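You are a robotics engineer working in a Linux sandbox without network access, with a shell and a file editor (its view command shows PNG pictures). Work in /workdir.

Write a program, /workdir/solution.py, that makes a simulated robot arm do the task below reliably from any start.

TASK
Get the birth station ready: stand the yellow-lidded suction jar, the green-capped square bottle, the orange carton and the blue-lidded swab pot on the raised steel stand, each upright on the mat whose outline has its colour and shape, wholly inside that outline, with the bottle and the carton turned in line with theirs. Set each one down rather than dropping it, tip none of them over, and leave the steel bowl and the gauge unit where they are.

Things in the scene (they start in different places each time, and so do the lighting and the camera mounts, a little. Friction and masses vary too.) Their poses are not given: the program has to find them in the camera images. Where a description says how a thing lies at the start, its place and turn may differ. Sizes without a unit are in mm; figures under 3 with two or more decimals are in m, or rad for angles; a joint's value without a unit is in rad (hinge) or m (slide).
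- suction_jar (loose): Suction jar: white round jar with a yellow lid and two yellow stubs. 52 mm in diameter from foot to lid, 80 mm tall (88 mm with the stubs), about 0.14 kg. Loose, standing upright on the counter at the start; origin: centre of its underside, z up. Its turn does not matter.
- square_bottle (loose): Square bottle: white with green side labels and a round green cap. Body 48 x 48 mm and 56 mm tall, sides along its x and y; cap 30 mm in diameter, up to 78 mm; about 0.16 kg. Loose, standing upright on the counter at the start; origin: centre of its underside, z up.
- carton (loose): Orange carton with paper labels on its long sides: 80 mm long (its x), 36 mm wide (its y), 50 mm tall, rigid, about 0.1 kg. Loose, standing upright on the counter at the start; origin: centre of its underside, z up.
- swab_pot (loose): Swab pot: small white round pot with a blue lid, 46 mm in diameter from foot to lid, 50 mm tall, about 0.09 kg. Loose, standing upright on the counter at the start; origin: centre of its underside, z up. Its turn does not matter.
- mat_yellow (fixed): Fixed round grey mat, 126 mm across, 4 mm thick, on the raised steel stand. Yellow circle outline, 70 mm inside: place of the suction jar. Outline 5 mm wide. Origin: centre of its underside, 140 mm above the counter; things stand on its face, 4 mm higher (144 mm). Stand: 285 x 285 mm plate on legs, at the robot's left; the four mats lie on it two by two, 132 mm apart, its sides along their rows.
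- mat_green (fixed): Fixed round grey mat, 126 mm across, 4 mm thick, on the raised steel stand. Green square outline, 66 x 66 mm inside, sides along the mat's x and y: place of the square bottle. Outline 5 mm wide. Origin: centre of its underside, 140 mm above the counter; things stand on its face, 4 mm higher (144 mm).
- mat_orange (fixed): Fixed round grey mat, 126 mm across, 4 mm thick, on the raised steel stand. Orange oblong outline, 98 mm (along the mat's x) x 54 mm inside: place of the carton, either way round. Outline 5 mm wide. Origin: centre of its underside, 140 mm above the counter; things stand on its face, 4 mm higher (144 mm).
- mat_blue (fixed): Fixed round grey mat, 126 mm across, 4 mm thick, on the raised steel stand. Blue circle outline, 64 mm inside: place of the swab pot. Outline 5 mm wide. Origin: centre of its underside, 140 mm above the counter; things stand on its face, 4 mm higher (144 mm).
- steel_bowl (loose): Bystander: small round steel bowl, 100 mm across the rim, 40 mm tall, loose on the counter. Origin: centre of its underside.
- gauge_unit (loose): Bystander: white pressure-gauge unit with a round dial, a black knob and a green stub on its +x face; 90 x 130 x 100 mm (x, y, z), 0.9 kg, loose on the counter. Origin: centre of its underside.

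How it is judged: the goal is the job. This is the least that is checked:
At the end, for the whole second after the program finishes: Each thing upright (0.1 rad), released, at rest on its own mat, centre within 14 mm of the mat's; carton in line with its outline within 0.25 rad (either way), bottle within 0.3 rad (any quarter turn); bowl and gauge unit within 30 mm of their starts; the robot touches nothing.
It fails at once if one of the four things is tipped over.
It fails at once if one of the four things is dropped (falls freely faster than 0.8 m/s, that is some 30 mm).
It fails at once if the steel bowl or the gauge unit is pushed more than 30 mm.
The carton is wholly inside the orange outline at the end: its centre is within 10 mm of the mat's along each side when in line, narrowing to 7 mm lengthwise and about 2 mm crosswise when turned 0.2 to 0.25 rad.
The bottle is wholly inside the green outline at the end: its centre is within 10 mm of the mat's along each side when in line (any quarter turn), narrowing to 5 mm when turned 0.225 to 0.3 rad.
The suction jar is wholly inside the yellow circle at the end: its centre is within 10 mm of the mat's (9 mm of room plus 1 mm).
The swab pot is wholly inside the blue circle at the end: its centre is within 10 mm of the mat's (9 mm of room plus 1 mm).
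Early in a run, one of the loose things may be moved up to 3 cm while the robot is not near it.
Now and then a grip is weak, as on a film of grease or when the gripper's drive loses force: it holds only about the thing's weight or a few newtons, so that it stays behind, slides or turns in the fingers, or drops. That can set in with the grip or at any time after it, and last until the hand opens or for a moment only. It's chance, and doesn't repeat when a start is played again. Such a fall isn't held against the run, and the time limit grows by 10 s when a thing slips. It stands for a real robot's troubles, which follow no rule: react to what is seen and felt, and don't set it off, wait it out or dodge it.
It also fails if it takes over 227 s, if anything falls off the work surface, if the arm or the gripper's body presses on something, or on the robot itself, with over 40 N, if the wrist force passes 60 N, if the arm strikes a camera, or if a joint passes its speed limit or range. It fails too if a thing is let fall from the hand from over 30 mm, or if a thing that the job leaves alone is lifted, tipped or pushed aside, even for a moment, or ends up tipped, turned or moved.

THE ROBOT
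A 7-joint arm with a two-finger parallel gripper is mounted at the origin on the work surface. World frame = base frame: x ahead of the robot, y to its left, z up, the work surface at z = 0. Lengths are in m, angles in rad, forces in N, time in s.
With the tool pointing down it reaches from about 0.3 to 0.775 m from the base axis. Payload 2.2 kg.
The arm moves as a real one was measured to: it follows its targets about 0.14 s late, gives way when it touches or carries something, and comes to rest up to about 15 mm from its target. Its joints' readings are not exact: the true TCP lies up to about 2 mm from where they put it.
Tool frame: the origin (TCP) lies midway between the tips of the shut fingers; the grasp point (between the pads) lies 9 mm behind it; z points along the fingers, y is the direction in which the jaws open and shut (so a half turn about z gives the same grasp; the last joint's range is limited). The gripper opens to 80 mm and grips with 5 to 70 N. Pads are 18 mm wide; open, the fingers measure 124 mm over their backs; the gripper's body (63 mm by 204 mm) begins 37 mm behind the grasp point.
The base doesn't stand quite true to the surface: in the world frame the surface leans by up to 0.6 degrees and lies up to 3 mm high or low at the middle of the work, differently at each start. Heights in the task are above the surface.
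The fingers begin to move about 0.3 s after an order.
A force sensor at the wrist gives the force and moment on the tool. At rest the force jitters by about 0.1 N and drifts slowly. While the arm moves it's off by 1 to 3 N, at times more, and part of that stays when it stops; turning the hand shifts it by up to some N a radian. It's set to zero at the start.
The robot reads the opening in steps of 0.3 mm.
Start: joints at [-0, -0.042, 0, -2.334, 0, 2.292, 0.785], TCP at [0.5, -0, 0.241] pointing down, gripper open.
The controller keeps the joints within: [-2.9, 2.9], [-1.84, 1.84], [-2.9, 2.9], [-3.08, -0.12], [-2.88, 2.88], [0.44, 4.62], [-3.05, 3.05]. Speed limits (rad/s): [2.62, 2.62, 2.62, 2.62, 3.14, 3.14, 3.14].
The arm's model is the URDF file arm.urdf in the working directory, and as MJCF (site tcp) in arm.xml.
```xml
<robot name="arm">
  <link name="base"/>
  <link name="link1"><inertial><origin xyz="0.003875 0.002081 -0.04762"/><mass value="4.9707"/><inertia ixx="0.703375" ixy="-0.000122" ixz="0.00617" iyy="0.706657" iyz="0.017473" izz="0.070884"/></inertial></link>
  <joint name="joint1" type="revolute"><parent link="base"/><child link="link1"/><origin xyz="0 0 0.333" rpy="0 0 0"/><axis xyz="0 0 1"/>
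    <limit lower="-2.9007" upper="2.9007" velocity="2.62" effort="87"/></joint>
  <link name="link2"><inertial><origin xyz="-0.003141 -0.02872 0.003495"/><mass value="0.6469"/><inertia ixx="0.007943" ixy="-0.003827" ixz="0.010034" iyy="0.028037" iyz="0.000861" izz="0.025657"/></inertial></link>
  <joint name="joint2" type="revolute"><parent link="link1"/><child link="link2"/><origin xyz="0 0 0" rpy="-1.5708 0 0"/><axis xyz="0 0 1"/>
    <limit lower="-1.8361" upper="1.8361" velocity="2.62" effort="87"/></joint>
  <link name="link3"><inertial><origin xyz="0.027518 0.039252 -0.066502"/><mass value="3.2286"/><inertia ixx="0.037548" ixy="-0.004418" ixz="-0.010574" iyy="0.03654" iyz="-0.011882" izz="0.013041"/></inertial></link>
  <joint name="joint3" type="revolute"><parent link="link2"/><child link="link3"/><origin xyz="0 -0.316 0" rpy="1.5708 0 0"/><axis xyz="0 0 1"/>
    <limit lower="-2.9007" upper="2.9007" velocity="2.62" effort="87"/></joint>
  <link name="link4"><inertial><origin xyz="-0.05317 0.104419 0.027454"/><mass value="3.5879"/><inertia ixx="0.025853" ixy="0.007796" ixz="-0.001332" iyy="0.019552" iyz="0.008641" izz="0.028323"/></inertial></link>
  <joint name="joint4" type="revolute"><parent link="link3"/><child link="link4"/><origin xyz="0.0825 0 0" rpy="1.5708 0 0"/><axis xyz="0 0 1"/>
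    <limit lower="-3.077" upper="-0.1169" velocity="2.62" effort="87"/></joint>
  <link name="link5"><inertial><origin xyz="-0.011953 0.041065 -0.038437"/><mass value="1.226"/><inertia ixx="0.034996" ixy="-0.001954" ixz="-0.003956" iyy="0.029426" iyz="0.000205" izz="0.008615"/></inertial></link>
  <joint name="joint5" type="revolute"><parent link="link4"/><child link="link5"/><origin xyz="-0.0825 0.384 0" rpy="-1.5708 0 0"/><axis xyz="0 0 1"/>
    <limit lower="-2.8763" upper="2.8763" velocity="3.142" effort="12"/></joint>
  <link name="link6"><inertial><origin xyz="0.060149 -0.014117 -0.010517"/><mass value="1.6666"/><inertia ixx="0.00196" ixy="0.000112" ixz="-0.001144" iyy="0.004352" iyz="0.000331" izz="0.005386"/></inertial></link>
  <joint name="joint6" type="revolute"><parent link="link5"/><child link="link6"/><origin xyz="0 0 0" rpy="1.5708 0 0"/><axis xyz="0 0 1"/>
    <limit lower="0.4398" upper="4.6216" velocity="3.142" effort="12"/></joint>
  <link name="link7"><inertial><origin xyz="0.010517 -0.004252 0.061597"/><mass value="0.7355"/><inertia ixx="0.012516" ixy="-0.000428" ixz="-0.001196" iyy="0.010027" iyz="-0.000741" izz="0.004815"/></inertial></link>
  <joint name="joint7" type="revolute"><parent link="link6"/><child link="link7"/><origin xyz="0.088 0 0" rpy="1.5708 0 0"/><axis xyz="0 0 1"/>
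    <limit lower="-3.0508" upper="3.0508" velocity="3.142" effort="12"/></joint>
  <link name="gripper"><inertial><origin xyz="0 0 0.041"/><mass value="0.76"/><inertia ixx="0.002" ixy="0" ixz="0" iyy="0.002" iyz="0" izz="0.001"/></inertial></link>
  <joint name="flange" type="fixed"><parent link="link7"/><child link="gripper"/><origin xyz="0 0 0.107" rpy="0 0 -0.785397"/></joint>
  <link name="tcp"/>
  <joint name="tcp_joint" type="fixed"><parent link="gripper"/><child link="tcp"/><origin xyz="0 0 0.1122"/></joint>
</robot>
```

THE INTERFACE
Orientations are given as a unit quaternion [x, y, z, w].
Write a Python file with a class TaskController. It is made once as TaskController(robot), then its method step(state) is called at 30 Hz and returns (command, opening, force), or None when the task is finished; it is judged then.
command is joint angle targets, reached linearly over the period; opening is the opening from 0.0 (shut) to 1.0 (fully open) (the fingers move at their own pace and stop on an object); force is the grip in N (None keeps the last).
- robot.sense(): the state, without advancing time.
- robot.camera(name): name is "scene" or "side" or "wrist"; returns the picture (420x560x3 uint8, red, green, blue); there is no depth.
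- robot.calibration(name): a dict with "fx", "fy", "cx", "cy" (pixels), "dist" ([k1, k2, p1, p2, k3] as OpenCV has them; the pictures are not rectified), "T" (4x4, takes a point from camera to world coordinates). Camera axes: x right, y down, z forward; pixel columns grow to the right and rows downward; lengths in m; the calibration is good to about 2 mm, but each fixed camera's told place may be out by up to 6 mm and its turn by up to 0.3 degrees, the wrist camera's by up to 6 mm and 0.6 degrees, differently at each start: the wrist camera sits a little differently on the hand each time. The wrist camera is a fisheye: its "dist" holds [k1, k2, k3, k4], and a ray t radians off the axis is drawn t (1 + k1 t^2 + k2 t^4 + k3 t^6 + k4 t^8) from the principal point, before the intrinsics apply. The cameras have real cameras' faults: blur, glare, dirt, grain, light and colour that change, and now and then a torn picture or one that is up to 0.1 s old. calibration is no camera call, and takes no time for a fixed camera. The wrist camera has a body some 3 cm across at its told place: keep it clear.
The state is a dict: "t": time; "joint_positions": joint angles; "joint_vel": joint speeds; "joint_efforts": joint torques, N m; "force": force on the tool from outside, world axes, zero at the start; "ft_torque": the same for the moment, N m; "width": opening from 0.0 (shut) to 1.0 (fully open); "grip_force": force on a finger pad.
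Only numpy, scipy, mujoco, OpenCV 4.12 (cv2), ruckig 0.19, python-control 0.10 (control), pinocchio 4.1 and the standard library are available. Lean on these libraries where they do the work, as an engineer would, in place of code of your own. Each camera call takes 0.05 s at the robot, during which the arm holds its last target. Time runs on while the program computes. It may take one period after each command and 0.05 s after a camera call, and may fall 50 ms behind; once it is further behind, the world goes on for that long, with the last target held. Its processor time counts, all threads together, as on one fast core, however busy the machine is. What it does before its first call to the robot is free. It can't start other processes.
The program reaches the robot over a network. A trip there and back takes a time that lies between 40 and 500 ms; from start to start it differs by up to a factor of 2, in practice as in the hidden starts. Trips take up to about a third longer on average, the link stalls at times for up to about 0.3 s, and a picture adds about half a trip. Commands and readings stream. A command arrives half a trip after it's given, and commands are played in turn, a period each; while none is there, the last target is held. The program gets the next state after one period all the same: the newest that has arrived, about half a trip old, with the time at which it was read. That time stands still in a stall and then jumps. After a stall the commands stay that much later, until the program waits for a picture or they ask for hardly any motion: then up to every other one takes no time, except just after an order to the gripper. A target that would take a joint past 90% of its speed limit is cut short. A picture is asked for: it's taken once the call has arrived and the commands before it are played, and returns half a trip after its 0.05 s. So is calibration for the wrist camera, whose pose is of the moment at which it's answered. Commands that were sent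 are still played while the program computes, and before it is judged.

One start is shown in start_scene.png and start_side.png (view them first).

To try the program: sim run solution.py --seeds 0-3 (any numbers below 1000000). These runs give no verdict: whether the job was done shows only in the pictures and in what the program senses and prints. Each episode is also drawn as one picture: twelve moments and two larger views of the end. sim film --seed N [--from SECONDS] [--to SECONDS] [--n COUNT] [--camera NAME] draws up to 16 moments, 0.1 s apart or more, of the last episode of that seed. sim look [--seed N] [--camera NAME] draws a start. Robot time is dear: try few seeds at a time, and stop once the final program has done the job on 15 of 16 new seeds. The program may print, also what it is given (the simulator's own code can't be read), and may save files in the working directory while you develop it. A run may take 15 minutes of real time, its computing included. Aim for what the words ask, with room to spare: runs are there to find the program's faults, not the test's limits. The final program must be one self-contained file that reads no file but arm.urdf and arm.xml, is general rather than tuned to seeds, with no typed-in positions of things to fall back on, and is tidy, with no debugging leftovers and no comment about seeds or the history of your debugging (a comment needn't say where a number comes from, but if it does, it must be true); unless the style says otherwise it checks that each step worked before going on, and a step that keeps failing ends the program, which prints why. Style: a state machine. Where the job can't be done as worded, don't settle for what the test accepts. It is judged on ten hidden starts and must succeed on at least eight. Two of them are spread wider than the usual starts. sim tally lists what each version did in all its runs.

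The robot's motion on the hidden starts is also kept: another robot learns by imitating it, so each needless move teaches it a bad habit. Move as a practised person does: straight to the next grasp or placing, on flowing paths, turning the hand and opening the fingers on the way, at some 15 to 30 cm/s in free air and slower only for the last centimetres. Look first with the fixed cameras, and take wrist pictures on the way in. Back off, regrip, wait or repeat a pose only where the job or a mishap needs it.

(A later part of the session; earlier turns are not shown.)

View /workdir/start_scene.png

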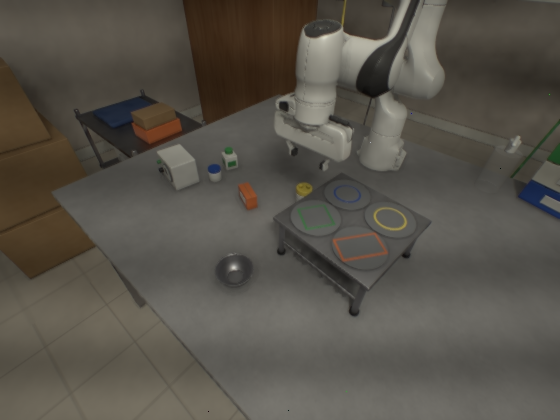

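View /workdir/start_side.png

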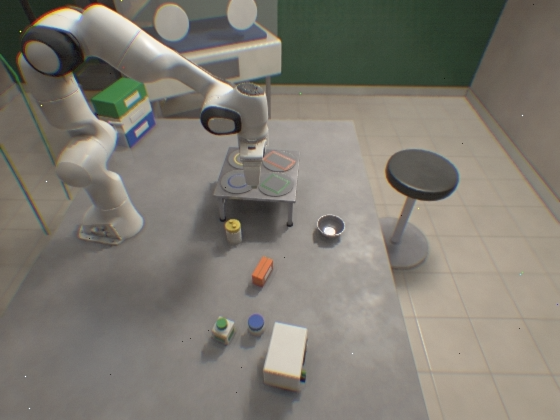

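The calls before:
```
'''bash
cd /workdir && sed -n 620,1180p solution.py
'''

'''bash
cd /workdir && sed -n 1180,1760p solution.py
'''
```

```text
        band = (radius > reach.min() - 0.005) & (radius < reach.max() + 0.005)
        rest = ~band & (radius < reach.max() + 0.018)
        kernel = (band / band.sum() - rest / rest.sum()).astype(np.float32)
        colour = sum(survey.overhead(p, np.minimum(p.channels[mat.channel], 0.3), CELLS, MAT_LEVEL)
                     for p in pictures)
        score = cv2.filter2D(colour, -1, kernel)
        scores.append(score / max(score.max(), 1e-6))
    spread = [cv2.dilate(score, np.ones((3, 3))) for score in scores]
    corners = turned(np.array([[0, 0], [1, 0], [1, 1], [0, 1]]) * MAT_PITCH,
                     np.radians(np.arange(0, 360, 2))[:, None])
    best = (-np.inf, None)
    for first, score in enumerate(scores):
        others = [i for i in range(4) if i != first]
        for anchor in peaks(score, 2):
            places = anchor + corners
            cells = (places - CELLS[0, 0]) / CELL
            value = [sample(s, cells) for s in spread]
            for order in itertools.permutations(others):
                order = (first, *order)
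                total = sum(value[i][:, corner] for corner, i in enumerate(order))
                if total.max() > best[0]:
                    best = (total.max(), dict(zip(order, places[np.argmax(total)])))
    return {mats[i]: polish(survey, pictures, mats[i], [place], 0.015)[1]
            for i, place in best[1].items()}


def find_thing(survey, pictures, thing, free=1.0):
    """Score and pose of a thing resting as it says, sought by its colour on the free cells."""
    height = thing.level + thing.extent[2] - 0.01
    colour = sum(survey.overhead(p, np.minimum(p.channels[thing.channel], 0.5), CELLS, height)
                 for p in pictures)
    places = peaks(cv2.GaussianBlur(colour, (0, 0), 0.01 / CELL) * free, 3)
    return polish(survey, pictures, thing, places, 0.02)


def find_gauge(survey, pictures, gauge, free):
    """The gauge unit's top is the large patch that is bright in every view."""
    views = [survey.overhead(p, np.minimum(p.light, 1.8), CELLS, gauge.size[2]) for p in pictures]
    score = 0
    for view in views:
        seen = (view > 0).astype(np.float32)
        around = cv2.blur(view, (55, 55)) / (cv2.blur(seen, (55, 55)) + 1e-3)
        score = score + np.clip(view / (around + 1e-3) - 1, -0.25, 0.25) * seen
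    places = peaks(cv2.blur(score, (21, 21)) * free, 3, 0.08)
    return polish(survey, pictures, gauge, places, 0.035)[1]


def find_bowl(survey, pictures, bowl, free):
    """The bowl's rim is a circle of edges that face its middle."""
    offset = grid(-0.06, 0.062, -0.06, 0.062, CELL)
    band = np.exp(-((np.linalg.norm(offset, axis=-1) - bowl.size[0] / 2) / CELL) ** 2)
    twice = 2 * np.arctan2(offset[..., 1], offset[..., 0])
    cosine = sine = 0
    for picture in pictures:
        view = survey.overhead(picture, picture.channels[GREY], CELLS, bowl.size[2])
        inside = cv2.erode(view, np.ones((3, 3))) > 0
        gx, gy = cv2.Sobel(view, -1, 1, 0) * inside, cv2.Sobel(view, -1, 0, 1) * inside
        norm = gx * gx + gy * gy + 0.3
        cosine, sine = cosine + (gx * gx - gy * gy) / norm, sine + 2 * gx * gy / norm
    score = (cv2.filter2D(cosine, -1, band * np.cos(twice))
             + cv2.filter2D(sine, -1, band * np.sin(twice)))
    return polish(survey, pictures, bowl, peaks(score * free, 1), 0.005)[1]


def find_all(survey, pictures, things, gauge, bowl):
    """First look: put every body into the survey. Returns the share of each one's edges that fit."""
    mats = [thing.mat for thing in things]
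    for mat, pose in find_mats(survey, pictures, mats).items():
        survey.put(mat, pose)
    survey.locate_stand()
    free = box_distance(CELLS, survey.stand, (STAND_SIDE, STAND_SIDE)) > -0.02
    for thing in things:
        survey.put(thing, find_thing(survey, pictures, thing)[1])
        free &= box_distance(CELLS, survey.pose(thing), thing.size) > 0.03
    survey.put(gauge, find_gauge(survey, pictures, gauge, free))
    free &= box_distance(CELLS, survey.pose(gauge), gauge.size) > 0.03
    survey.put(bowl, find_bowl(survey, pictures, bowl, free))
    return survey.update(pictures, [*things, gauge, bowl, *mats], windows=(7, 4, 3))


def find_fallen(survey, pictures, thing):
    """Seek a thing upright or on its side, on the counter or the stand, and put it where it is."""
    on_stand = box_distance(CELLS, survey.stand, (STAND_SIDE, STAND_SIDE)) < 0
    found = []
    for rest in itertools.product((0.0, MAT_LEVEL), (False, True)):
        thing.level, thing.lying = rest
        found.append((*find_thing(survey, pictures, thing, on_stand if thing.level else 1.0), rest))
    _, pose, (thing.level, thing.lying) = max(found, key=lambda option: option[0])
    survey.put(thing, pose)


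def fit_held(picture, camera, thing, held, swing):
    """Refine a thing's frame in the hand. Returns it with the share of its edges that fit.

    camera is the wrist camera's frame in the hand; swing is how far it may have turned in the jaws.
    """
    pivot = UP * GRASP_DEPTH
    stiffness = np.diag(np.array([0.008, 0.003, 0.008, swing, 0.05]) ** -2.0)
    total = np.zeros(5)
    for window in (10, 7, 5, 4):
        contour = Contour(picture, camera, thing.edges, held)
        misfit, trust = contour.measure(window)
        g, weight = contour.gradient, np.where(contour.channel == GREY, 0.6, 1.0)
        J = np.c_[g, np.cross(contour.points - pivot, g)[:, 1],
                  np.cross(contour.points - held[:3, 3], g) @ held[:3, 2] * (thing.period > 0)]
        change = np.zeros(5)
        for scale in (window / 2, window / 3, window / 3):
            w = weight * trust / 5 / (1 + ((misfit - J @ change) / scale) ** 2)
            change = np.linalg.solve(stiffness + (J.T * w) @ J, J.T @ (w * misfit) - stiffness @ total)
        total += change
        held = (frame(pivot + change[:3], (0, change[3], 0)) @ frame(-pivot) @ held
                @ frame(rotvec=UP * change[4]))
    fits = np.minimum(2 * trust, 1) / (1 + ((misfit - J @ change) / 2.5) ** 4)
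    return held, weight @ fits / max(weight.sum(), 16)


def find_held(picture, camera, thing, held):
    """The frame and fit of a thing in the hand that was last at held, but may have slid or swung.

    It is taken to have moved only if that explains the picture clearly better.
    """
    best, best_share = fit_held(picture, camera, thing, held, 0.001)
    if best_share > 0.85:
        return best, best_share
    pivot, down = UP * GRASP_DEPTH, -held[:3, 2]
    x, _, z = apply(held, UP[None] * 0.4 * thing.size[2])[0] - pivot
    hanging = np.arctan2(z * down[0] - x * down[2], x * down[0] + z * down[2])  # swing to hang free
    hanging = np.clip(hanging, -0.9, 0.9) * (thing.size[0] > thing.size[1])
    swings = np.arange(round(min(hanging, 0) / 0.15) - 2, round(max(hanging, 0) / 0.15) + 3) * 0.15
    shifts = np.insert(grid(-0.006, 0.007, -0.006, 0.007, 0.002).reshape(-1, 2), 1, 0, axis=1)
    guesses = []
    for swing, along, slide in itertools.product(swings, (-0.013, 0, 0.013), (0, 0.013, 0.026)):
        tried = frame(pivot, (0, swing, 0)) @ frame(-pivot) @ held
        tried[:3, 3] += along * np.cross(down, (0, 1, 0)) + slide * down
        score = Contour(picture, camera, thing.edges, tried).match(shifts, 3.0)
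        guesses.append((score.max() - 0.15 * abs(swing), frame(shifts[np.argmax(score)]) @ tried))
    best_worth = max(best_share + 0.05, 0.62)
    for _, guess in sorted(guesses, key=lambda guess: -guess[0])[:5]:
        swung = guess[:3, 2] @ held[:3, 2] < 0.999
        found, share = fit_held(picture, camera, thing, guess, 0.08 if swung else 0.001)
        worth = share - swung * (0.08 + 0.1 * np.linalg.norm(found[:3, 2] - held[:3, 2]))
        if worth > best_worth:
            best, best_share, best_worth = found, share, worth
    return best, best_share


# ---------------------------------------------------------------------------------------------
# Arm: kinematics, and joint targets that make up for its softness
# ---------------------------------------------------------------------------------------------

TOOL = np.diag([1.0, -1.0, -1.0, 1.0])  # between the hand's frame and the tool's


class Arm:
    """The arm acts as joint springs plus a tool spring, with dry friction in the joints."""

    JOINT_SPRING = np.diag([40.0, 30, 50, 25, 35, 25, 10])
    JOINT_DAMPER = np.diag([4.0, 6, 5, 5, 3, 2, 1])
    TOOL_SPRING = np.diag([400.0] * 3 + [15.0] * 3)
    TOOL_DAMPER = np.diag([37.0] * 3 + [2.0] * 3)
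    FRICTION = np.array([0.75, 1.42, 0.5, 0.82, 0.4, 0.48, 0.385])
    BIAS = np.array([0.15, -1.55, 0.0, 0.66, 0.0, 0.07, 0.07])
    POSTURE = np.array([0, 0, 1.0, 0, 0.6, 0, 0])  # joints 3 and 5 are kept near zero

    def __init__(self):
        self.model = mujoco.MjModel.from_xml_path("arm.xml")
        self.data = mujoco.MjData(self.model)
        self.limits = self.model.jnt_range + (0.05, -0.05)
        self.limits[2] = (-1.2, 1.2)  # elbow up,
        self.limits[3, 1] = -0.55  # never straight,
        self.limits[5, 0] = 0.9  # and the hand clear of the forearm
        self.path = deque(maxlen=3)
        self.sliding = np.zeros(7)
        self.load = 0.0  # weight carried, N
        self.felt = np.zeros(7)

    def start(self, q):
        self.path.extend([np.array(q)] * 3)

    def tool(self, q):
        """The tool's frame in the world."""
        self.data.qpos[:] = q
        mujoco.mj_kinematics(self.model, self.data)
        T = np.eye(4)
        T[:3, :3], T[:3, 3] = self.data.site_xmat[0].reshape(3, 3), self.data.site_xpos[0]
        return T

    def jacobian(self):
        mujoco.mj_comPos(self.model, self.data)
        J = np.zeros((6, 7))
        mujoco.mj_jacSite(self.model, self.data, J[:3], J[3:], 0)
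        return J

    def solve(self, goal, q, steps=2):
        """Joint angles near q that put the tool at a goal frame."""
        for _ in range(steps):
            T = self.tool(q)
            error = np.r_[goal[:3, 3] - T[:3, 3],
                          Rotation.from_matrix(goal[:3, :3] @ T[:3, :3].T).as_rotvec()]
            J = self.jacobian()
            H = 1e6 * J.T @ J + np.diag(self.POSTURE + 3.0)
            change = np.linalg.solve(H, 1e6 * J.T @ error - self.POSTURE * q)
            q = np.clip(q + change / max(1, np.abs(change).max() / 0.5), *self.limits.T)
        return q

    def follow(self, poses):
        """Joint angles along close hand poses from here; None if the arm can't keep to them."""
        q, angles = self.path[-1], []
        for goal in frames(poses) @ TOOL:
            before, q = q, self.solve(goal, q, 3)
            if np.abs(self.tool(q) - goal).max() > 0.005 or np.abs(q - before).max() > 0.9:
                return None
            angles.append(q)
        return np.array(angles)

    def reaches(self, start, *poses):
        """Whether the arm can go from its present hand pose through others, with some to spare."""
        legs = [np.linspace(a, b, int(np.linalg.norm((b - a) / (0.1, 0.1, 0.1, 0.3, 0.2))) + 2)[1:]
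                for a, b in itertools.pairwise((start, *poses))]
        way = np.concatenate(legs)
        angles = self.follow(way)
        if angles is None:
            return False
        if np.any((np.abs(way[:, 4]) > 0.2) & (angles[:, 5] > max(2.95, self.path[-1][5] + 0.05))):
            return False  # a leaning hand nearly in line with the forearm would whip the wrist round
        stops = angles[len(legs[0]) - 1:]
        return bool(np.all((stops > self.limits[:, 0] + 0.1) & (stops < self.limits[:, 1] - 0.1)))

    def command(self, goal):
        """Joint targets for the next period of a smooth path of tool frames."""
        self.path.append(self.solve(goal, self.path[-1]))
        before, q, after = self.path
        speed, acceleration = (after - before) / (2 * DT), (after - 2 * q + before) / DT ** 2
        self.sliding = np.clip(self.sliding + np.clip((after - q) / 0.0006, -0.5, 0.5), -1, 1)

        flange = -0.1122 * self.tool(q)[:3, 2]
        J = self.jacobian()
        steady = self.BIAS + J[2] * self.load
        self.felt += 0.15 * (steady - self.felt)
        J[:3] += np.cross(J[3:].T, flange).T
        mujoco.mj_crb(self.model, self.data)
        inertia = np.zeros(7)
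        mujoco.mj_mulM(self.model, self.data, inertia, acceleration)
        torque = (self.felt + self.FRICTION * self.sliding + inertia
                  + (self.JOINT_DAMPER + J.T @ self.TOOL_DAMPER @ J) @ speed)
        lead = np.linalg.solve(self.JOINT_SPRING + J.T @ self.TOOL_SPRING @ J, torque)
        return np.clip(q + lead, *(self.model.jnt_range + (0.02, -0.02)).T)


# ---------------------------------------------------------------------------------------------
# Planning: room for the hand, grips and the order of work
# ---------------------------------------------------------------------------------------------

MARGIN = 0.018  # kept from everything when travelling
AMPLE = 0.014  # room at a grip that needs no improving
# Kinds of grip in the order they are tried: least and most cost, and the length of a sideways way
# in and out, for a thing at or under the stand's edge.
GRIP_KINDS = ((0, 0, 0.0), (0.01, 2.1, 0.0), (2.1, 9, 0.0), (0.9, 9, 0.06), (0.9, 9, 0.11))
YAW_RANGE = (-2.1, 3.4)  # of the hand, relative to the base's heading


def shell(length, width, heights, spacing=0.019, radius=0.010):
    """Balls (x, y, z, radius) that line the sides of a box at some heights."""
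    xs, ys = (np.linspace(radius - side / 2, side / 2 - radius, int(side / spacing) + 1)
              for side in (length, width))
    return [(x, y, z, radius) for x in xs for y in ys for z in heights
            if x in xs[[0, -1]] or y in ys[[0, -1]]]


HAND = np.array(
    shell(0.063, 0.204, (0.056, 0.079, 0.102), 0.022)  # gripper's body
    + [(0, y, z, 0.022) for y in (-0.07, 0.07) for z in (0.12, 0.145)]  # its plug and the grip bar
    + [(x, y, 0.122, 0.012) for x, y, _ in spokes(10) * 0.035] + [(0, 0, 0.15, 0.047)]  # flange
    + [(0.0724, 0.0186, 0.092, 0.023), (0.045, 0.0186, 0.095, 0.02)]  # camera
    + [(0, 0, z, 0.052) for z in (0.19, 0.23, 0.27)])  # housing of the last joint


def finger_balls(opening):
    return np.array([(0, side * (opening / 2 + radius - 0.001), z, radius) for side in (-1, 1)
                     for z, radius in ((0.009, 0.010), (0.022, 0.012), (0.038, 0.013))])


def thing_balls(thing):
    """Balls that line a thing, in its own frame."""
    heights = (0.010, thing.size[2] - 0.010)
    if thing.period:
        return np.array(shell(*thing.size[:2], heights))
    return np.array([(x, y, z, 0.010) for x, y, _ in spokes(10) * (thing.size[0] / 2 - 0.010)
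                     for z in heights])


def moved(T, balls):
    """Balls (..., ball, 4) taken through transforms (..., 4, 4)."""
    centres = apply(T, balls[..., :3])
    return np.concatenate([centres, np.broadcast_to(balls[..., 3:], centres.shape[:-1] + (1,))], -1)


def hand_balls(poses, extra):
    """Balls (pose, ball, 4) for the hand and wrist at poses, with extra ones in the hand's frame."""
    T = frames(poses)
    back = T[:, :3, 2]
    inward = -poses[:, :3] * (1, 1, 0) / np.linalg.norm(poses[:, :2], axis=1, keepdims=True) + 0.8 * UP
    inward -= back * np.sum(inward * back, 1, keepdims=True)
    inward /= np.linalg.norm(inward, axis=1, keepdims=True)
    joint = poses[:, :3] + 0.219 * back + 0.088 * inward
    wrist = joint[:, None] + np.cross(inward, back)[:, None] * np.array([[-0.035], [0.01], [0.055]])
    wrist = np.dstack([wrist, np.full(wrist.shape[:2], 0.058)])
    return np.concatenate([moved(T, HAND), wrist, moved(T, extra)], 1).astype(np.float32)


@dataclass
class Block:
    """An obstacle: an upright box or cylinder between two heights."""
    pose: np.ndarray
    size: tuple
    bottom: float
    top: float
    round: bool = False

    def distance(self, points):
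        if self.round:
            return np.hypot(points[..., 0] - float(self.pose[0]),
                            points[..., 1] - float(self.pose[1])) - self.size[0] / 2
        return box_distance(points, self.pose, self.size)

    def room(self, balls, all_the_way_up=True):
        """Least gap to each set of balls (set, ball, 4)."""
        vertical = balls[..., 2] - self.top
        if not all_the_way_up:
            vertical = np.maximum(vertical, self.bottom - balls[..., 2])
        return np.min(corner_distance(self.distance(balls), vertical) - balls[..., 3], -1)


def block_of(body, pose):
    return Block(pose, body.extent, body.level, body.level + body.extent[2], not body.yaw_period)


def placed_block(thing, survey):
    return Block(survey.pose(thing.mat), thing.size, MAT_LEVEL, MAT_LEVEL + thing.size[2],
                 not thing.period)


def fixed_blocks(survey, gauge, bowl):
    """The stand (plate, legs and cross-bars), the gauge unit with its knobs, and the bowl."""
    def on_stand(x, y):
        return survey.stand + np.r_[turned(np.array([x, y]), survey.stand[2]), 0]

    blocks = [Block(survey.stand, (STAND_SIDE, STAND_SIDE), 0.131, MAT_LEVEL)]
    for x in (-0.125, 0.125):
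        blocks.append(Block(on_stand(x, 0), (0.01, 0.25), 0.0, 0.055))
        blocks += [Block(on_stand(x, y), (0.02, 0.02), 0.0, 0.135, True) for y in (-0.125, 0.125)]
    return blocks + [block_of(gauge, survey.pose(gauge)), block_of(bowl, survey.pose(bowl)),
                     Block(survey.pose(gauge), (0.126, 0.130), 0.0, 0.06)]


def clearance(balls, blocks, all_the_way_up=True):
    """Least room (up to 5 cm) around each set of balls."""
    room = np.full(len(balls), 0.05)
    if len(balls):
        middle = balls[..., :2].mean((0, 1))
        reach = np.max(np.linalg.norm(balls[..., :2] - middle, axis=-1) + balls[..., 3]) + 0.05
        lowest = np.min(balls[..., 2] - balls[..., 3])
        for block in blocks:
            if block.distance(middle) < reach and block.top > lowest - 0.05:
                room = np.minimum(room, block.room(balls, all_the_way_up))
    return room


def floor(poses, extra, blocks):
    """Lowest height of the TCP above each pose that keeps the travelling margin."""
    balls = hand_balls(poses, extra)
    below = poses[:, 2:3] - balls[..., 2] + balls[..., 3] + MARGIN
    tops = np.zeros(below.shape, np.float32)
    for block in blocks:
        tops = np.maximum(tops, block.top * (block.distance(balls) < balls[..., 3] + MARGIN))
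    return np.max(tops + below, 1)


def hand_poses(thing, at, in_thing):
    """Hand poses for hand frames in_thing, on a thing at a frame or any frame that looks the same.

    Returns the poses and, for each, the index of its hand frame.
    """
    turns = np.arange(0, 6.28, thing.period or np.pi / 18)
    T = at @ frames(turns[:, None] * (0, 0, 0, 1, 0))[:, None] @ in_thing
    usable = (np.abs(T[..., 2, 1]) < 0.08) & (T[..., 2, 2] > 0.4)
    poses, index = poses_of(T[usable]), np.nonzero(usable)[1]
    least = np.arctan2(at[1, 3], at[0, 3]) + YAW_RANGE[0]
    poses[:, 3] = least + (poses[:, 3] - least) % (2 * np.pi)
    within = poses[:, 3] < least + YAW_RANGE[1] - YAW_RANGE[0]
    return poses[within], index[within]


def slid_out(poses, distance):
    """Hand poses moved level, away from where the fingers point."""
    out = np.array(poses)
    away = np.stack([np.cos(out[..., 3]), np.sin(out[..., 3])], -1) * np.sign(out[..., 4:])
    out[..., :2] += distance * away
    return out


def grip_room(poses, opening, carried, blocks, level, slide=0.0):
    """Room on the way to and from hand poses that hold a thing resting at a level.

    For each pose there is an opening, and the thing's balls in the hand's frame.
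    """
    openings, which = np.unique(opening, return_inverse=True)
    extra = np.concatenate([np.array([finger_balls(width) for width in openings])[which], carried], 1)

    def balls_at(rows, distance):
        balls = hand_balls(slid_out(poses[rows], distance), extra[rows])
        thing_heights = balls[:, -carried.shape[1]:, 2]
        np.maximum(thing_heights, level + 0.035, out=thing_heights)  # it may touch what it rests on
        return balls

    balls = balls_at(slice(None), slide)
    room = np.minimum(clearance(balls, blocks), np.min(balls[..., 2] - balls[..., 3], 1) + 0.004)
    for part in (0, 0.15, 0.35, 0.65) if slide else ():
        live = room > -0.01
        room[live] = np.minimum(room[live], clearance(balls_at(live, slide * part), blocks, False))
    return room


def crowding(room):
    """Cost of having little room; costs are in radians of turning, roughly."""
    return 2 * np.clip(1 - room / 0.02, 0, None) ** 2 + 10 * np.clip(1 - room / 0.008, 0, None)


def turning(yaw, to):
    return 0.5 * np.abs(to - yaw) + 0.25 * (to - yaw) ** 2 + 0.03 * np.abs(to)


@dataclass
class Job:
    thing: Body
    grip: Grip
    take: np.ndarray  # hand poses at the grip and at the setting down
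    place: np.ndarray
    slide: float
    room: float
    cost: float
    to_mat: bool


def grip_options(thing, grips, at, in_thing):
    """Hand poses on a thing at a frame, each with its grip's index, opening and carried balls."""
    poses, i = hand_poses(thing, at, np.array(in_thing))
    opening = np.array([grip.opening for grip in grips])
    return poses, i, opening[i], moved(np.linalg.inv(in_thing), thing_balls(thing))[i]


def choose_grip(thing, survey, blocks, hand, arm, spot=None):
    """The cheapest reachable way to take a thing to its mat, or to a spot on the counter."""
    source = thing.frame(survey.pose(thing))
    if spot is None:
        known, level, site = thing.grips, MAT_LEVEL, thing.mat.frame(survey.pose(thing.mat))
    else:
        known = lying_grips(thing) if thing.lying else thing.grips
        level, site = 0.0, frame(-UP * thing.level) @ thing.frame(spot)
    best = None
    for cheapest, dearest, slide in GRIP_KINDS:
        grips = [grip for grip in known
                 if cheapest <= grip.cost <= dearest and (abs(grip.lean) > 0.5 or not slide)]
        if not grips or (slide and thing.lying):
            continue
        take, i, *shape = grip_options(thing, grips, source, [grip.taking for grip in grips])
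        if len(take) == 0:
            continue
        take_room = grip_room(take, *shape, blocks, thing.level, slide)
        good = take_room >= min(take_room.max() - 0.015, AMPLE)
        take, i, take_room = take[good], i[good], take_room[good]
        place, j, *shape = grip_options(thing, grips, site, [grip.holding for grip in grips])
        good = np.isin(j, i)
        if not good.any():
            continue
        place, j = place[good], j[good]
        place_room = grip_room(place, *(part[good] for part in shape), blocks, level)

        cost = turning(hand[3], take[:, 3]) + crowding(take_room) + 10 * slide
        cost += np.array([grip.cost for grip in grips])[i]
        cost = cost[:, None] + turning(take[:, 3:4], place[:, 3]) + crowding(place_room)
        cost[i[:, None] != j] = np.inf
        for _ in range(25):
            a, b = np.unravel_index(np.argmin(cost), cost.shape)
            if cost[a, b] >= (best.cost if best else np.inf):
                break
            way = [hand, raised(slid_out(take[a], slide), 0.22 - thing.level), take[a]]
            if not arm.reaches(*way):
                cost[np.abs(take[:, 3:] - take[a, 3:]).sum(1) < 0.2] = np.inf
            elif not arm.reaches(*way[:2], raised(place[b], 0.12), place[b]):
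                cost[:, np.abs(place[:, 3:] - place[b, 3:]).sum(1) < 0.2] = np.inf
            else:
                best = Job(thing, grips[i[a]], take[a], place[b], slide,
                           min(take_room[a], place_room[b]), cost[a, b], spot is None)
        if best and best.room >= AMPLE:
            break
    return best


def open_spot(thing, survey, blocks):
    """A pose in the open, from which a thing that can't go straight to its mat can be taken."""
    places = grid(0.42, 0.57, -0.36, 0.05, 0.02).reshape(-1, 2)
    room = np.min([block.distance(places) - 0.6 * block.top for block in blocks], 0)
    way = np.linalg.norm(places - survey.pose(thing)[:2], axis=1)
    x, y = places[np.argmax(np.minimum(room, 0.11) - 0.05 * way)]
    return np.array([x, y, np.arctan2(y, x) - 1.3 if thing.lying else survey.pose(thing)[2]])


def choose_order(todo, survey, fixed, hand):
    """The order of work in which plain grips have the most room and need the least turning."""
    options, awkward = {}, {}
    for thing in todo:
        others = [other for other in todo if other is not thing]
        options[thing] = []
        grip = thing.grips[0]
        for body in (thing, thing.mat):
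            x, y, yaw = survey.pose(body)
            poses, _ = hand_poses(thing, frames((x, y, body.level, yaw, 0)), grip.holding[None])
            balls = hand_balls(poses, finger_balls(grip.opening))
            room = clearance(balls, fixed)
            awkward.setdefault(thing, thing.lying or room.max() < AMPLE)
            options[thing].append((poses, room - min(0, room.max() - AMPLE), {
                other: [clearance(balls, [block]) for block in
                        (block_of(other, survey.pose(other)), placed_block(other, survey))]
                for other in others}))

    def total(order):
        cost, yaws = np.zeros(1), hand[3:4]
        for n, thing in enumerate(order):
            for poses, room, gaps in options[thing]:
                room = np.min([room] + [gap[other in order[:n]] for other, gap in gaps.items()], 0)
                cost = np.min(cost + turning(yaws, poses[:, 3:4]), 1) + crowding(room)
                yaws = poses[:, 3]
            line = np.linspace(survey.pose(thing)[:2], survey.pose(thing.mat)[:2], 12)
            cost += 0.4 * sum(placed_block(done, survey).distance(line).min() < 0.06
                              for done in order[:n]) + 1.5 * n * awkward[thing]
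        return cost.min() + np.linalg.norm(survey.pose(order[0])[:2] - hand[:2])

    return min(itertools.permutations(todo), key=total)


# ---------------------------------------------------------------------------------------------
# Paths and their timing
# ---------------------------------------------------------------------------------------------

CRUISE = 0.28  # m/s in free air
CREEP = 0.03  # m/s at a touch
JOINT_SPEED = 1.5  # rad/s
METRIC = np.array([1, 1, 1, 0.17, 0.3])  # turning and leaning count as moves at these radii


def smoothstep(u):
    u = np.clip(u, 0, 1)
    return u * u * (3 - 2 * u)


def straight(start, end, direction=UP):
    """Path along a direction; whatever else differs between its ends is made up early on."""
    u = np.linspace(0, 1, 60)[:, None]
    along = np.r_[direction * ((end - start)[:3] @ direction), 0, 0]
    return start + along * u + (end - start - along) * smoothstep(u / 0.55)
```

```text
    return start + along * u + (end - start - along) * smoothstep(u / 0.55)


def arch(start, end, extra, blocks, rise=0.0):
    """Quickest clear path that rises (at least by rise), swings over in one curve and comes down."""
    length = np.linalg.norm((end - start) * METRIC * (1, 1, 0, 1, 1))
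    if length < 0.006:
        return straight(start, end)
    along = np.linspace(0, 1, 40)
    lowest = maximum_filter1d(floor(start + along[:, None] * (end - start), extra, blocks), 3)

    runs = np.array([0, 0.012, 0.025, 0.045, 0.07, 0.1, 0.135, 0.175, 0.22])
    lifts = np.array([0, 0.015, 0.035, 0.06, 0.09, 0.13, 0.2])
    za, zb, lift = (a.reshape(-1, 1) for a in np.meshgrid(start[2] + rise + runs, end[2] + runs, lifts))
    crest = np.maximum(za, zb) + lift

    def curve(u, za, zb, crest):
        return smoothstep(u), za * (1 - u) ** 3 + 3 * u * (1 - u) * crest + zb * u ** 3

    s, z = curve(np.linspace(0, 1, 41), za, zb, crest)
    away = np.minimum(s, 1 - s) * length > 0.002
    shortfall = np.max((np.interp(s, along, lowest) - z) * away, 1)
    across = np.diff(s) * length
    climb = np.c_[za - start[2], np.diff(z), end[2] - zb]
    slope = np.arctan2(np.diff(z), across)
    bends = np.diff(np.c_[np.where(za > start[2], np.pi / 2, slope[:, :1]), slope,
                          np.where(zb > end[2], -np.pi / 2, slope[:, -1:])])
    i = np.argmin(np.hypot(np.r_[0, across, 0], climb).sum(1) + 0.05 * np.sum(bends ** 2, 1)
                  + 100 * np.maximum(shortfall, 0))

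    s, z = curve(np.linspace(0, 1, 160), za[i], zb[i], crest[i])
    path = start + np.r_[0, s, 1][:, None] * (end - start)
    path[1:-1, 2] = z
    return path


class Motion:
    """A path with its timing: jerk-limited, and slower in bends and at a lift or a touch."""

    def __init__(self, arm, path, top_speed=CRUISE, lift=False, creep=0.0):
        length = np.r_[0, np.cumsum(np.linalg.norm(np.diff(path, axis=0) * METRIC, axis=1) + 1e-9)]
        s = np.linspace(0, length[-1], max(int(length[-1] / 0.0007), 8))
        even = np.column_stack([np.interp(s, length, column) for column in path.T])
        mirrored = np.pad(even, ((20, 20), (0, 0)), "reflect", reflect_type="odd")
        self.path = gaussian_filter1d(mirrored, 4, axis=0)[20:-20]

        bend = np.gradient(np.gradient(self.path * METRIC, s, axis=0), s, axis=0)
        limit = np.minimum(top_speed ** 2, 0.9 / (np.linalg.norm(bend, axis=1) + 1e-6))
        marks = np.linspace(0, len(s) - 1, int(s[-1] / 0.035) + 2).astype(int)
        angles = arm.follow(self.path[marks])
        if angles is None:
            raise GiveUp("the path leaves the arm's reach")
        allowed = JOINT_SPEED * np.diff(s[marks]) / (np.abs(np.diff(angles, axis=0)).max(1) + 1e-4)
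        between = (s[marks[1:]] + s[marks[:-1]]) / 2
        limit = np.minimum(limit, np.interp(s, between, np.maximum(allowed, CREEP)) ** 2)
        if lift:
            limit[s < 0.006] = 0.08 ** 2
        limit[s > s[-1] - creep] = CREEP ** 2
        ramp = 2 * 0.6 * s  # squared speed gained at 0.6 m/s2
        limit = np.minimum.accumulate(limit - ramp) + ramp
        limit = np.minimum.accumulate((limit + ramp)[::-1])[::-1] - ramp
        pace = gaussian_filter1d(1 / np.sqrt(limit), 5, mode="nearest")
        self.clock = np.r_[0, np.cumsum(np.diff(s) * (pace[1:] + pace[:-1]) / 2)]

        # Ruckig eases the path's own clock in and out.
        self.generator = ruckig.Ruckig(1, DT)
        self.input, self.output = ruckig.InputParameter(1), ruckig.OutputParameter(1)
        self.input.current_position, self.input.target_position = [0.0], [self.clock[-1]]
        self.input.max_velocity, self.input.max_acceleration = [1.0], [3.0]
        self.input.max_jerk = [14.0]
        self.finished, self.time_left = False, np.inf

    def brake(self):
        self.input.control_interface = ruckig.ControlInterface.Velocity

    def advance(self):
        self.finished = self.generator.update(self.input, self.output) != ruckig.Result.Working
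        self.output.pass_to_input(self.input)
        self.time_left = self.output.trajectory.duration - self.output.time
        now = self.output.new_position[0]
        return np.array([np.interp(now, self.clock, column) for column in self.path.T])


# ---------------------------------------------------------------------------------------------
# The task
# ---------------------------------------------------------------------------------------------

GRIP_FORCE = 40.0
FINGER_DELAY = 0.3
BUMP_FORCE = 9.0
SEEN = 0.5  # share of a body's edges that must fit a picture
LEAST_SLACK = 0.002  # between a thing and its outline
TRIES = 5  # of one step on one thing
LOOKOUTS = np.array([(0.48, -0.12, 0.30, 0, 0), (0.40, 0.14, 0.34, 0, 0), (0.45, -0.30, 0.30, 0, 0)])


class State(Enum):
    SURVEY = auto()  # find everything
    APPROACH = auto()  # choose the next thing, go above it and look at it
    DESCEND = auto()  # bring the open fingers around it
    CLOSE = auto()
    REGRIP = auto()  # the grip is weak: open and close again where it stands
    CARRY = auto()  # take it above its mat and look at both
    SET_DOWN = auto()
    RELEASE = auto()  # let go and check that it stands inside its outline
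    SEARCH = auto()  # find things that have fallen or are not where they were
    INSPECT = auto()  # withdraw and check all four
    DONE = auto()


class TaskController:
    """Each state is a generator that yields one command per period and returns the next state."""

    def __init__(self, robot):
        self.robot, self.arm = robot, Arm()
        self.things, self.gauge, self.bowl = make_bodies()
        self.mats = [thing.mat for thing in self.things]
        self.survey = Survey([*self.things, self.gauge, self.bowl, *self.mats])
        self.todo, self.missing = list(self.things), []
        self.failures = Counter()
        self.forces = deque(maxlen=4)
        self.opening = FULL_OPENING
        self.sensed = self.calibrations = self.mount = self.trip = None
        self.target = self.counter = None  # the hand pose being sent, and the frame it is in
        self.job = self.held = self.gripped_width = None
        self.machine = self.run()

    def step(self, state):
        self.sensed = state
        self.forces.append(state["force"])
        return next(self.machine, None)

    def run(self):
        state = State.SURVEY
        try:
            while state is not State.DONE:
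                state = yield from getattr(self, "on_" + state.name.lower())()
            spare = ", ".join(f"{thing.name} {1000 * self.slack(thing):.1f}" for thing in self.things)
            print(f"Done: all four stand inside their outlines (mm to spare: {spare}).")
        except GiveUp as reason:
            print(f"Stopped in {state.name}: {reason}.")

    def setback(self, trouble):
        """Report a failed step, and give up if it keeps failing."""
        self.failures[trouble] += 1
        if self.failures[trouble] >= TRIES:
            raise GiveUp(f"{trouble}, {TRIES} times")
        print(f"{self.sensed['t']:.1f} s: {trouble}")

    # --- what is felt and seen ---

    @property
    def width(self):
        return self.sensed["width"] * FULL_OPENING

    @property
    def force(self):
        return np.median(self.forces, axis=0)

    def gripping(self):
        return self.sensed["grip_force"] > 0.7 * GRIP_FORCE

    def grip_changed(self):
        return abs(self.width - self.gripped_width) > 0.003

    def hand(self):
        """The hand's frame as the joints tell it."""
        tool = self.arm.tool(self.sensed["joint_positions"])
        return np.linalg.inv(self.survey.counter()) @ tool @ TOOL

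    def look(self, camera):
        rgb = self.robot.camera(camera)
        self.sensed = self.robot.sense()
        self.forces.extend([self.sensed["force"]] * 4)
        calibration = self.calibrations[camera]
        pose = calibration["T"]
        if camera == "wrist":
            pose = self.arm.tool(self.sensed["joint_positions"]) @ self.mount
        return Picture(camera, rgb, calibration, pose)

    def blocks(self, without=None):
        return fixed_blocks(self.survey, self.gauge, self.bowl) + [
            block_of(thing, self.survey.pose(thing)) for thing in self.things
            if thing is not without and thing not in self.missing]

    def track(self, pictures, things):
        """Refit things near where they were, starting afresh any that has moved; return those seen."""
        survey, visible = self.survey, []
        for thing in things:
            pose = survey.pose(thing)
            here, _ = survey.search(pictures, thing, pose, 0.002, 0.002)
            score, found = survey.search(pictures, thing, pose, 0.036, 0.003, (-0.2, 0, 0.2))
            if score > max(0.25, 1.2 * here) and np.linalg.norm((found - pose)[:2]) > 0.004:
                survey.put(thing, polish(survey, pictures, thing, [found[:2]], 0.01)[1])
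            if max(score, here) > 0.15:
                visible.append(thing)
        share = survey.update(pictures, [*visible, self.gauge, self.bowl, *self.mats])
        return [thing for thing in visible if share[thing] >= SEEN]

    def measure_held(self, picture):
        """Update the frame of the thing in the hand; False if it can't be made out."""
        thing = self.job.thing
        if not self.job.to_mat:
            return True  # it is looked at afresh where it is put down
        camera = np.linalg.inv(self.hand()) @ self.survey.camera_pose(picture)
        held, share = find_held(picture, camera, thing, self.held)
        if share >= SEEN:
            self.held = held
        return share >= SEEN

    def slack(self, thing):
        """Least distance from a thing to its outline; negative if it is not wholly inside."""
        if thing.lying or thing.level != MAT_LEVEL:
            return -np.inf
        pose, mat = self.survey.pose(thing), self.survey.pose(thing.mat)
        if not thing.period:
            return (thing.mat.size[0] - thing.size[0]) / 2 - np.linalg.norm((pose - mat)[:2])
        corners = np.array([(1, 1), (1, -1), (-1, -1), (-1, 1)]) * thing.size[:2] / 2
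        return -box_distance(pose[:2] + turned(corners, pose[2]), mat, thing.mat.size).max()

    def review(self):
        self.todo = [thing for thing in self.things if self.slack(thing) < LEAST_SLACK]

    # --- moves ---

    def command(self):
        goal = frames(self.target) @ TOOL
        goal[:3, 3] = (self.counter @ goal)[:3, 3]
        return self.arm.command(goal), self.opening / FULL_OPENING, GRIP_FORCE

    def hold(self, seconds, until=None):
        """Keep still for a time, or until a condition is met; return whether it was."""
        for _ in range(round(seconds / DT)):
            if until and until():
                return True
            yield self.command()
        return False

    def move(self, motion, alarm=None, on_the_way=None):
        """Follow a motion. If alarm() comes true, brake along it and return False."""
        completed, counter = True, self.survey.counter()
        while not motion.finished:
            if completed and alarm and alarm():
                motion.brake()
                completed = False
            self.target = motion.advance()
            self.counter += 0.2 * (counter - self.counter)
            if completed and on_the_way:
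                on_the_way(motion)
            yield self.command()
        return completed

    def wrist_picture(self):
        yield from self.hold(0.1)  # a picture may be this old
        picture = self.look("wrist")
        if np.linalg.norm(self.hand()[:3, 3] - self.target[:3]) > 0.025:
            raise GiveUp("something holds the arm back")
        return picture

    def hover(self, pose, height, extra, blocks):
        """A pose at least a height above another, with the travelling margin all round."""
        return raised(pose, max(height, floor(pose[None], extra, blocks)[0] + 0.002 - pose[2]))

    def open_fingers(self, opening):
        self.opening, self.arm.load = opening, 0.0
        if not (yield from self.hold(3.0, lambda: self.width > opening - 0.008)):
            raise GiveUp("the fingers don't open")

    def back_out(self):
        """Open and leave a grip that failed, the way the hand came."""
        yield from self.open_fingers(self.job.grip.opening)
        if self.job.slide:
            yield from self.move(Motion(self.arm, np.array([self.target, self.way_in()]), 0.15))

    def way_in(self):
        return slid_out(self.job.take, self.job.slide)

    def place_pose(self, turn=0.0):
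        """The hand pose that stands the held thing on its mat, at about a turn from the planned one."""
        thing, held = self.job.thing, self.held
        if not self.job.to_mat:
            return self.job.place
        mat = self.survey.pose(thing.mat)
        pose = np.r_[0, 0, 0, self.job.place[3] + turn, -np.arctan2(held[0, 2], held[2, 2])]
        if thing.period:
            T = frames(pose) @ held
            pose[3] += wrap(mat[2] - np.arctan2(T[1, 0], T[0, 0]), thing.period)
        pose[:3] = np.r_[mat[:2], MAT_LEVEL] - (frames(pose) @ held)[:3, 3]
        return pose

    def replan_place(self):
        """Choose afresh how to turn the hand at the mat, for a thing that has shifted in the grip."""
        thing = self.job.thing
        step = thing.period or np.pi / 12
        poses = np.array([self.place_pose(turn) for turn in np.arange(-np.pi, np.pi + 0.1, step)])
        carried = np.tile(moved(self.held, thing_balls(thing)), (len(poses), 1, 1))
        room = grip_room(poses, [self.job.grip.opening] * len(poses), carried, self.blocks(thing),
                         MAT_LEVEL)
        ranked = poses[np.argsort(turning(self.target[3], poses[:, 3]) + crowding(room))]
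        self.job.place = next((pose for pose in ranked if self.arm.reaches(self.target, pose)), self.job.place)

    # --- states ---

    def on_survey(self):
        survey = self.survey
        self.calibrations = {name: self.robot.calibration(name) for name in survey.CAMERA}
        q = self.sensed["joint_positions"]
        self.mount = np.linalg.inv(self.arm.tool(q)) @ self.calibrations["wrist"]["T"]
        self.arm.start(q)
        while True:
            pictures = [self.look("scene")]
            began = self.sensed["t"]
            pictures += [self.look("side"), self.look("wrist")]
            self.trip = ((self.sensed["t"] - began) / 2 - 0.05) / 1.5
            share = find_all(survey, pictures, self.things, self.gauge, self.bowl)
            unseen = [body for body in (*self.mats, self.gauge) if share[body] < SEEN]
            if not unseen:
                break
            self.setback(f"the {unseen[0].name} can't be made out")
            self.survey = survey = Survey(list(survey.slot))
        self.target, self.counter = poses_of(self.hand()), survey.counter()
        self.missing = [thing for thing in self.things if share[thing] < SEEN]
        yield self.command()
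        return State.SEARCH if self.missing else State.APPROACH

    def choose_job(self):
        fixed = fixed_blocks(self.survey, self.gauge, self.bowl) + [
            block_of(thing, self.survey.pose(thing)) for thing in self.things if thing not in self.todo]
        order = list(choose_order(self.todo, self.survey, fixed, self.target))
        if self.job and self.job.thing in order:
            order.sort(key=lambda thing: thing is not self.job.thing)
        jobs = []
        for to_mat, thing in itertools.product((True, False), order):
            blocks = self.blocks(thing)
            spot = None if to_mat else open_spot(thing, self.survey, blocks)
            if not to_mat and np.linalg.norm(wrap(spot - self.survey.pose(thing)) * (1, 1, 0.1)) < 0.04:
                continue
            job = choose_grip(thing, self.survey, blocks, self.target, self.arm, spot)
            if job is None or job.room < -0.005:
                continue
            if not to_mat and any(other.thing is thing and other.room > job.room - 0.005 for other in jobs):
                continue
            if job.room > 0.005:
                return job
            jobs.append(job)
        if not jobs:
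            raise GiveUp(f"the hand has no way to take the {order[0].name} to its mat")
        return max(jobs, key=lambda job: job.room)

    def on_approach(self):
        self.job = job = self.choose_job()
        thing, start = job.thing, self.target
        fingers = np.r_[finger_balls(self.opening), finger_balls(job.grip.opening)]
        height = 0.03 if job.slide else thing.level + thing.extent[2] + 0.04 - job.take[2]
        above = self.hover(self.way_in(), height, fingers, self.blocks())

        def shape_fingers(motion):
            if np.linalg.norm((self.target - start)[:2]) > 0.04 or motion.time_left < 0.6:
                self.opening = job.grip.opening

        yield from self.move(Motion(self.arm, arch(start, above, fingers, self.blocks())), None, shape_fingers)
        planned = thing.frame(self.survey.pose(thing))
        loose = [other for other in self.todo if other.level == thing.level]
        seen = self.track([(yield from self.wrist_picture())], loose)
        hidden = [other for other in loose if other not in seen
                  and np.linalg.norm(self.survey.pose(other)[:2] - job.take[:2]) < 0.15]
        if hidden:
            seen += self.track([self.look("side")], hidden)
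        if thing not in seen:
            self.setback(f"the {thing.name} is not where it was")
            self.missing = [thing]
            return State.SEARCH

        pose = self.survey.pose(thing)
        if thing.period and not thing.lying:
            pose[2] -= thing.period * round((pose[2] - poses_of(planned)[3]) / thing.period)
        take = poses_of(thing.frame(pose) @ np.linalg.inv(planned) @ frames(job.take))
        take[3] = job.take[3] + wrap(take[3] - job.take[3])
        job.take = take
        carried = moved(np.linalg.inv(frames(take)) @ thing.frame(pose), thing_balls(thing))
        room = grip_room(take[None], [job.grip.opening], carried[None], self.blocks(thing),
                         thing.level, job.slide)
        if room[0] < min(job.room - 0.004, 0.006):
            self.setback(f"the {thing.name} needs another grip")
            return State.APPROACH
        return State.DESCEND

    def on_descend(self):
        job, thing, at_rest = self.job, self.job.thing, self.force
        if job.slide:
            inward = (job.take - self.way_in())[:3] / job.slide
            low = raised(self.way_in(), 0.03)
            path = straight(low, job.take, inward)
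            if self.target[2] > low[2] + 0.01:
                path = np.r_[straight(self.target, low), path]
            else:
                path = straight(self.target, job.take, inward)
        else:
            path = arch(self.target, job.take, finger_balls(self.opening), self.blocks())

        def bumped():
            return np.linalg.norm(self.force - at_rest) > BUMP_FORCE

        def close_on_arrival(motion):
            if motion.time_left < FINGER_DELAY - 0.05:
                self.opening = 0.0

        if not (yield from self.move(Motion(self.arm, path, 0.2, creep=0.002), bumped, close_on_arrival)):
            self.setback(f"the hand met something on its way to the {thing.name}")
            yield from self.back_out()
            return State.APPROACH
        return State.CLOSE

    def on_close(self):
        job, thing = self.job, self.job.thing
        self.opening = 0.0
        if not (yield from self.hold(1.4 * self.trip + 1.1, self.gripping)):
            return State.REGRIP
        yield from self.hold(0.3 if job.grip.twist else 2 * DT)  # a wedged thing may yet snap square
        if not -0.004 < self.width - job.grip.width < (0.03 if job.grip.twist else 0.004):
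            self.setback(f"the fingers missed the {thing.name}")
            yield from self.back_out()
            return State.APPROACH

        # The jaws have centred the thing; along them it is where it was seen.
        offset = (np.linalg.inv(self.hand()) @ frames(job.take))[:3, 3] * (1, 0, 1)
        self.held = frame(offset) @ np.linalg.inv(job.grip.hand_frame(job.grip.twist_at(self.width)))
        self.gripped_width, self.arm.load = self.width, 9.81 * thing.mass
        return State.CARRY

    def on_regrip(self):
        job = self.job
        self.setback(f"the grip on the {job.thing.name} is weak")
        if np.any(self.target != job.take):
            yield from self.move(Motion(self.arm, np.array([self.target, job.take]), 0.1, creep=0.004))
        yield from self.open_fingers(min(self.width + 0.014, FULL_OPENING))
        return State.CLOSE

    def lost(self, picture=None):
        """The thing has left the fingers: go back to it if it stayed behind, or else seek it."""
        thing = self.job.thing
        self.setback(f"the {thing.name} slipped out of the fingers")
        self.opening, self.arm.load = self.job.grip.opening, 0.0
        if picture and self.track([picture], [thing]):
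            return State.APPROACH
        self.missing = [thing]
        return State.SEARCH

    def on_carry(self):
        job, thing = self.job, self.job.thing
        blocks, balls = self.blocks(thing), thing_balls(thing)
        sagging = np.r_[balls, balls - (0, 0, 0.014, 0)]  # leaves room for it to slide in the grip
        extra = np.r_[finger_balls(self.width), moved(self.held, sagging)]
        above = self.hover(self.place_pose(), 0.03, extra, blocks)
        lifting = np.linalg.norm((self.target - job.take)[:3]) < 0.02
        if lifting and job.slide:
            out = raised(self.way_in(), 0.008)
            path = np.r_[[self.target, raised(self.target, 0.005)], arch(out, above, extra, blocks, 0.01)]
        else:
            path = arch(self.target, above, extra, blocks, 0.03 if lifting else 0.0)

        def barely_lifted(distance):
            return lifting and np.linalg.norm((self.target - job.take)[:3]) < distance

        def alarm():
            return self.grip_changed() or (barely_lifted(0.012) and not self.gripping())

        arrived = yield from self.move(Motion(self.arm, path, lift=lifting), alarm)
        if not arrived and barely_lifted(0.04) and self.width > 0.02:
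            return State.REGRIP
        picture = yield from self.wrist_picture()
        if self.width < 0.005:
            return self.lost(picture)
        if job.grip.twist:
            was, now = (job.grip.hand_frame(job.grip.twist_at(width))
                        for width in (self.gripped_width, self.width))
            self.held = self.held @ was @ np.linalg.inv(now)
        self.gripped_width = self.width
        if arrived:
            self.survey.update([picture], self.mats)
        if not self.measure_held(picture) and not self.measure_held(self.look("wrist")):
            self.setback(f"the {thing.name} can't be made out in the hand")
        place = self.place_pose()
        if not arrived or np.linalg.norm((place - self.target) * METRIC * (1, 1, 0, 1, 1)) > 0.03:
            self.setback(f"the {thing.name} shifted in the fingers")
            if job.to_mat:
                self.replan_place()
            return State.CARRY
        return State.SET_DOWN

    def on_set_down(self):
        thing, place, hanging = self.job.thing, self.place_pose(), self.force[2]

        def supported():
            near = self.hand()[2, 3] < place[2] + 0.006
            return self.force[2] - hanging > (1.6 if near else 4.0)

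        def stop():
            return supported() or self.grip_changed()

        for press in (0.006, 0.012, 0.018):
            path = straight(self.target, raised(place, -press))
            if (yield from self.move(Motion(self.arm, path, 0.15, creep=0.010), stop)):
                yield from self.hold(1.4 * self.trip + 0.3, stop)
            if self.width < 0.005:
                yield from self.withdraw()
                return self.lost()
            if supported():
                return State.RELEASE
            if self.grip_changed():
                break
        self.setback(f"the {thing.name} didn't come to rest on its mat")
        self.gripped_width = self.width
        return State.CARRY

    def on_release(self):
        job, thing = self.job, self.job.thing
        self.opening, self.arm.load = job.grip.opening, 0.0
        # Stop pressing while the fingers get going, so that the hand keeps still as they let go.
        for pose in straight(self.target, raised(self.target, self.hand()[2, 3] - self.target[2] - 0.001))[5::6]:
            self.target = pose
            yield self.command()
        yield from self.hold(0.1)
        picture = yield from self.wrist_picture()
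        yield from self.open_fingers(job.grip.opening)
        seen = self.measure_held(picture)
        left = self.hand() @ self.held
        if job.to_mat:
            thing.level, thing.lying = MAT_LEVEL, False
        else:
            thing.level = 0.0
        middle = apply(left, UP[None] * thing.size[2] / 2)[0]
        ahead = left[:2, 2] if thing.lying else left[:2, 0]
        self.survey.put(thing, np.r_[middle[:2], np.arctan2(ahead[1], ahead[0])])
        if not seen or (not thing.lying and left[2, 2] < np.cos(0.15)):
            self.setback(f"the {thing.name} can't be seen to stand where it was put")
            self.missing = [thing]
            yield from self.withdraw()
            return State.SEARCH
        self.review()
        if thing in self.todo:
            self.setback(f"the {thing.name} " + ("is not well inside its outline" if job.to_mat
                                                 else "had to be moved into the open"))
        return State.APPROACH if self.todo else State.INSPECT

    def withdraw(self):
        above = self.hover(self.target, 0.08, finger_balls(self.opening), self.blocks())
        yield from self.move(Motion(self.arm, straight(self.target, above)))

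    def on_search(self):
        for lookout in (None, *LOOKOUTS):
            if lookout is not None:
                path = arch(self.target, lookout, finger_balls(FULL_OPENING), self.blocks(), 0.03)
                yield from self.move(Motion(self.arm, path))
            pictures = [(yield from self.wrist_picture()), self.look("scene"), self.look("side")]
            known = [thing for thing in self.things if thing not in self.missing]
            seen = self.track(pictures, known)
            self.missing += [thing for thing in known if thing not in seen]
            for thing in self.missing:
                find_fallen(self.survey, pictures, thing)
            share = self.survey.update(pictures, self.missing + self.mats)
            self.missing = [thing for thing in self.missing if share[thing] < SEEN]
            if not self.missing:
                self.review()
                return State.APPROACH if self.todo else State.INSPECT
        raise GiveUp(f"the {self.missing[0].name} is nowhere to be seen")

    def on_inspect(self):
        yield from self.withdraw()
        pictures = [(yield from self.wrist_picture()), self.look("scene")]
        seen = self.track(pictures, self.things)
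        if len(seen) < len(self.things):
            seen += self.track([self.look("side")], [t for t in self.things if t not in seen])
        self.missing = [thing for thing in self.things if thing not in seen]
        self.review()
        if self.missing or self.todo:
            self.setback(f"the {(self.missing + self.todo)[0].name} is not in its place")
            return State.SEARCH if self.missing else State.APPROACH
        return State.DONE
```

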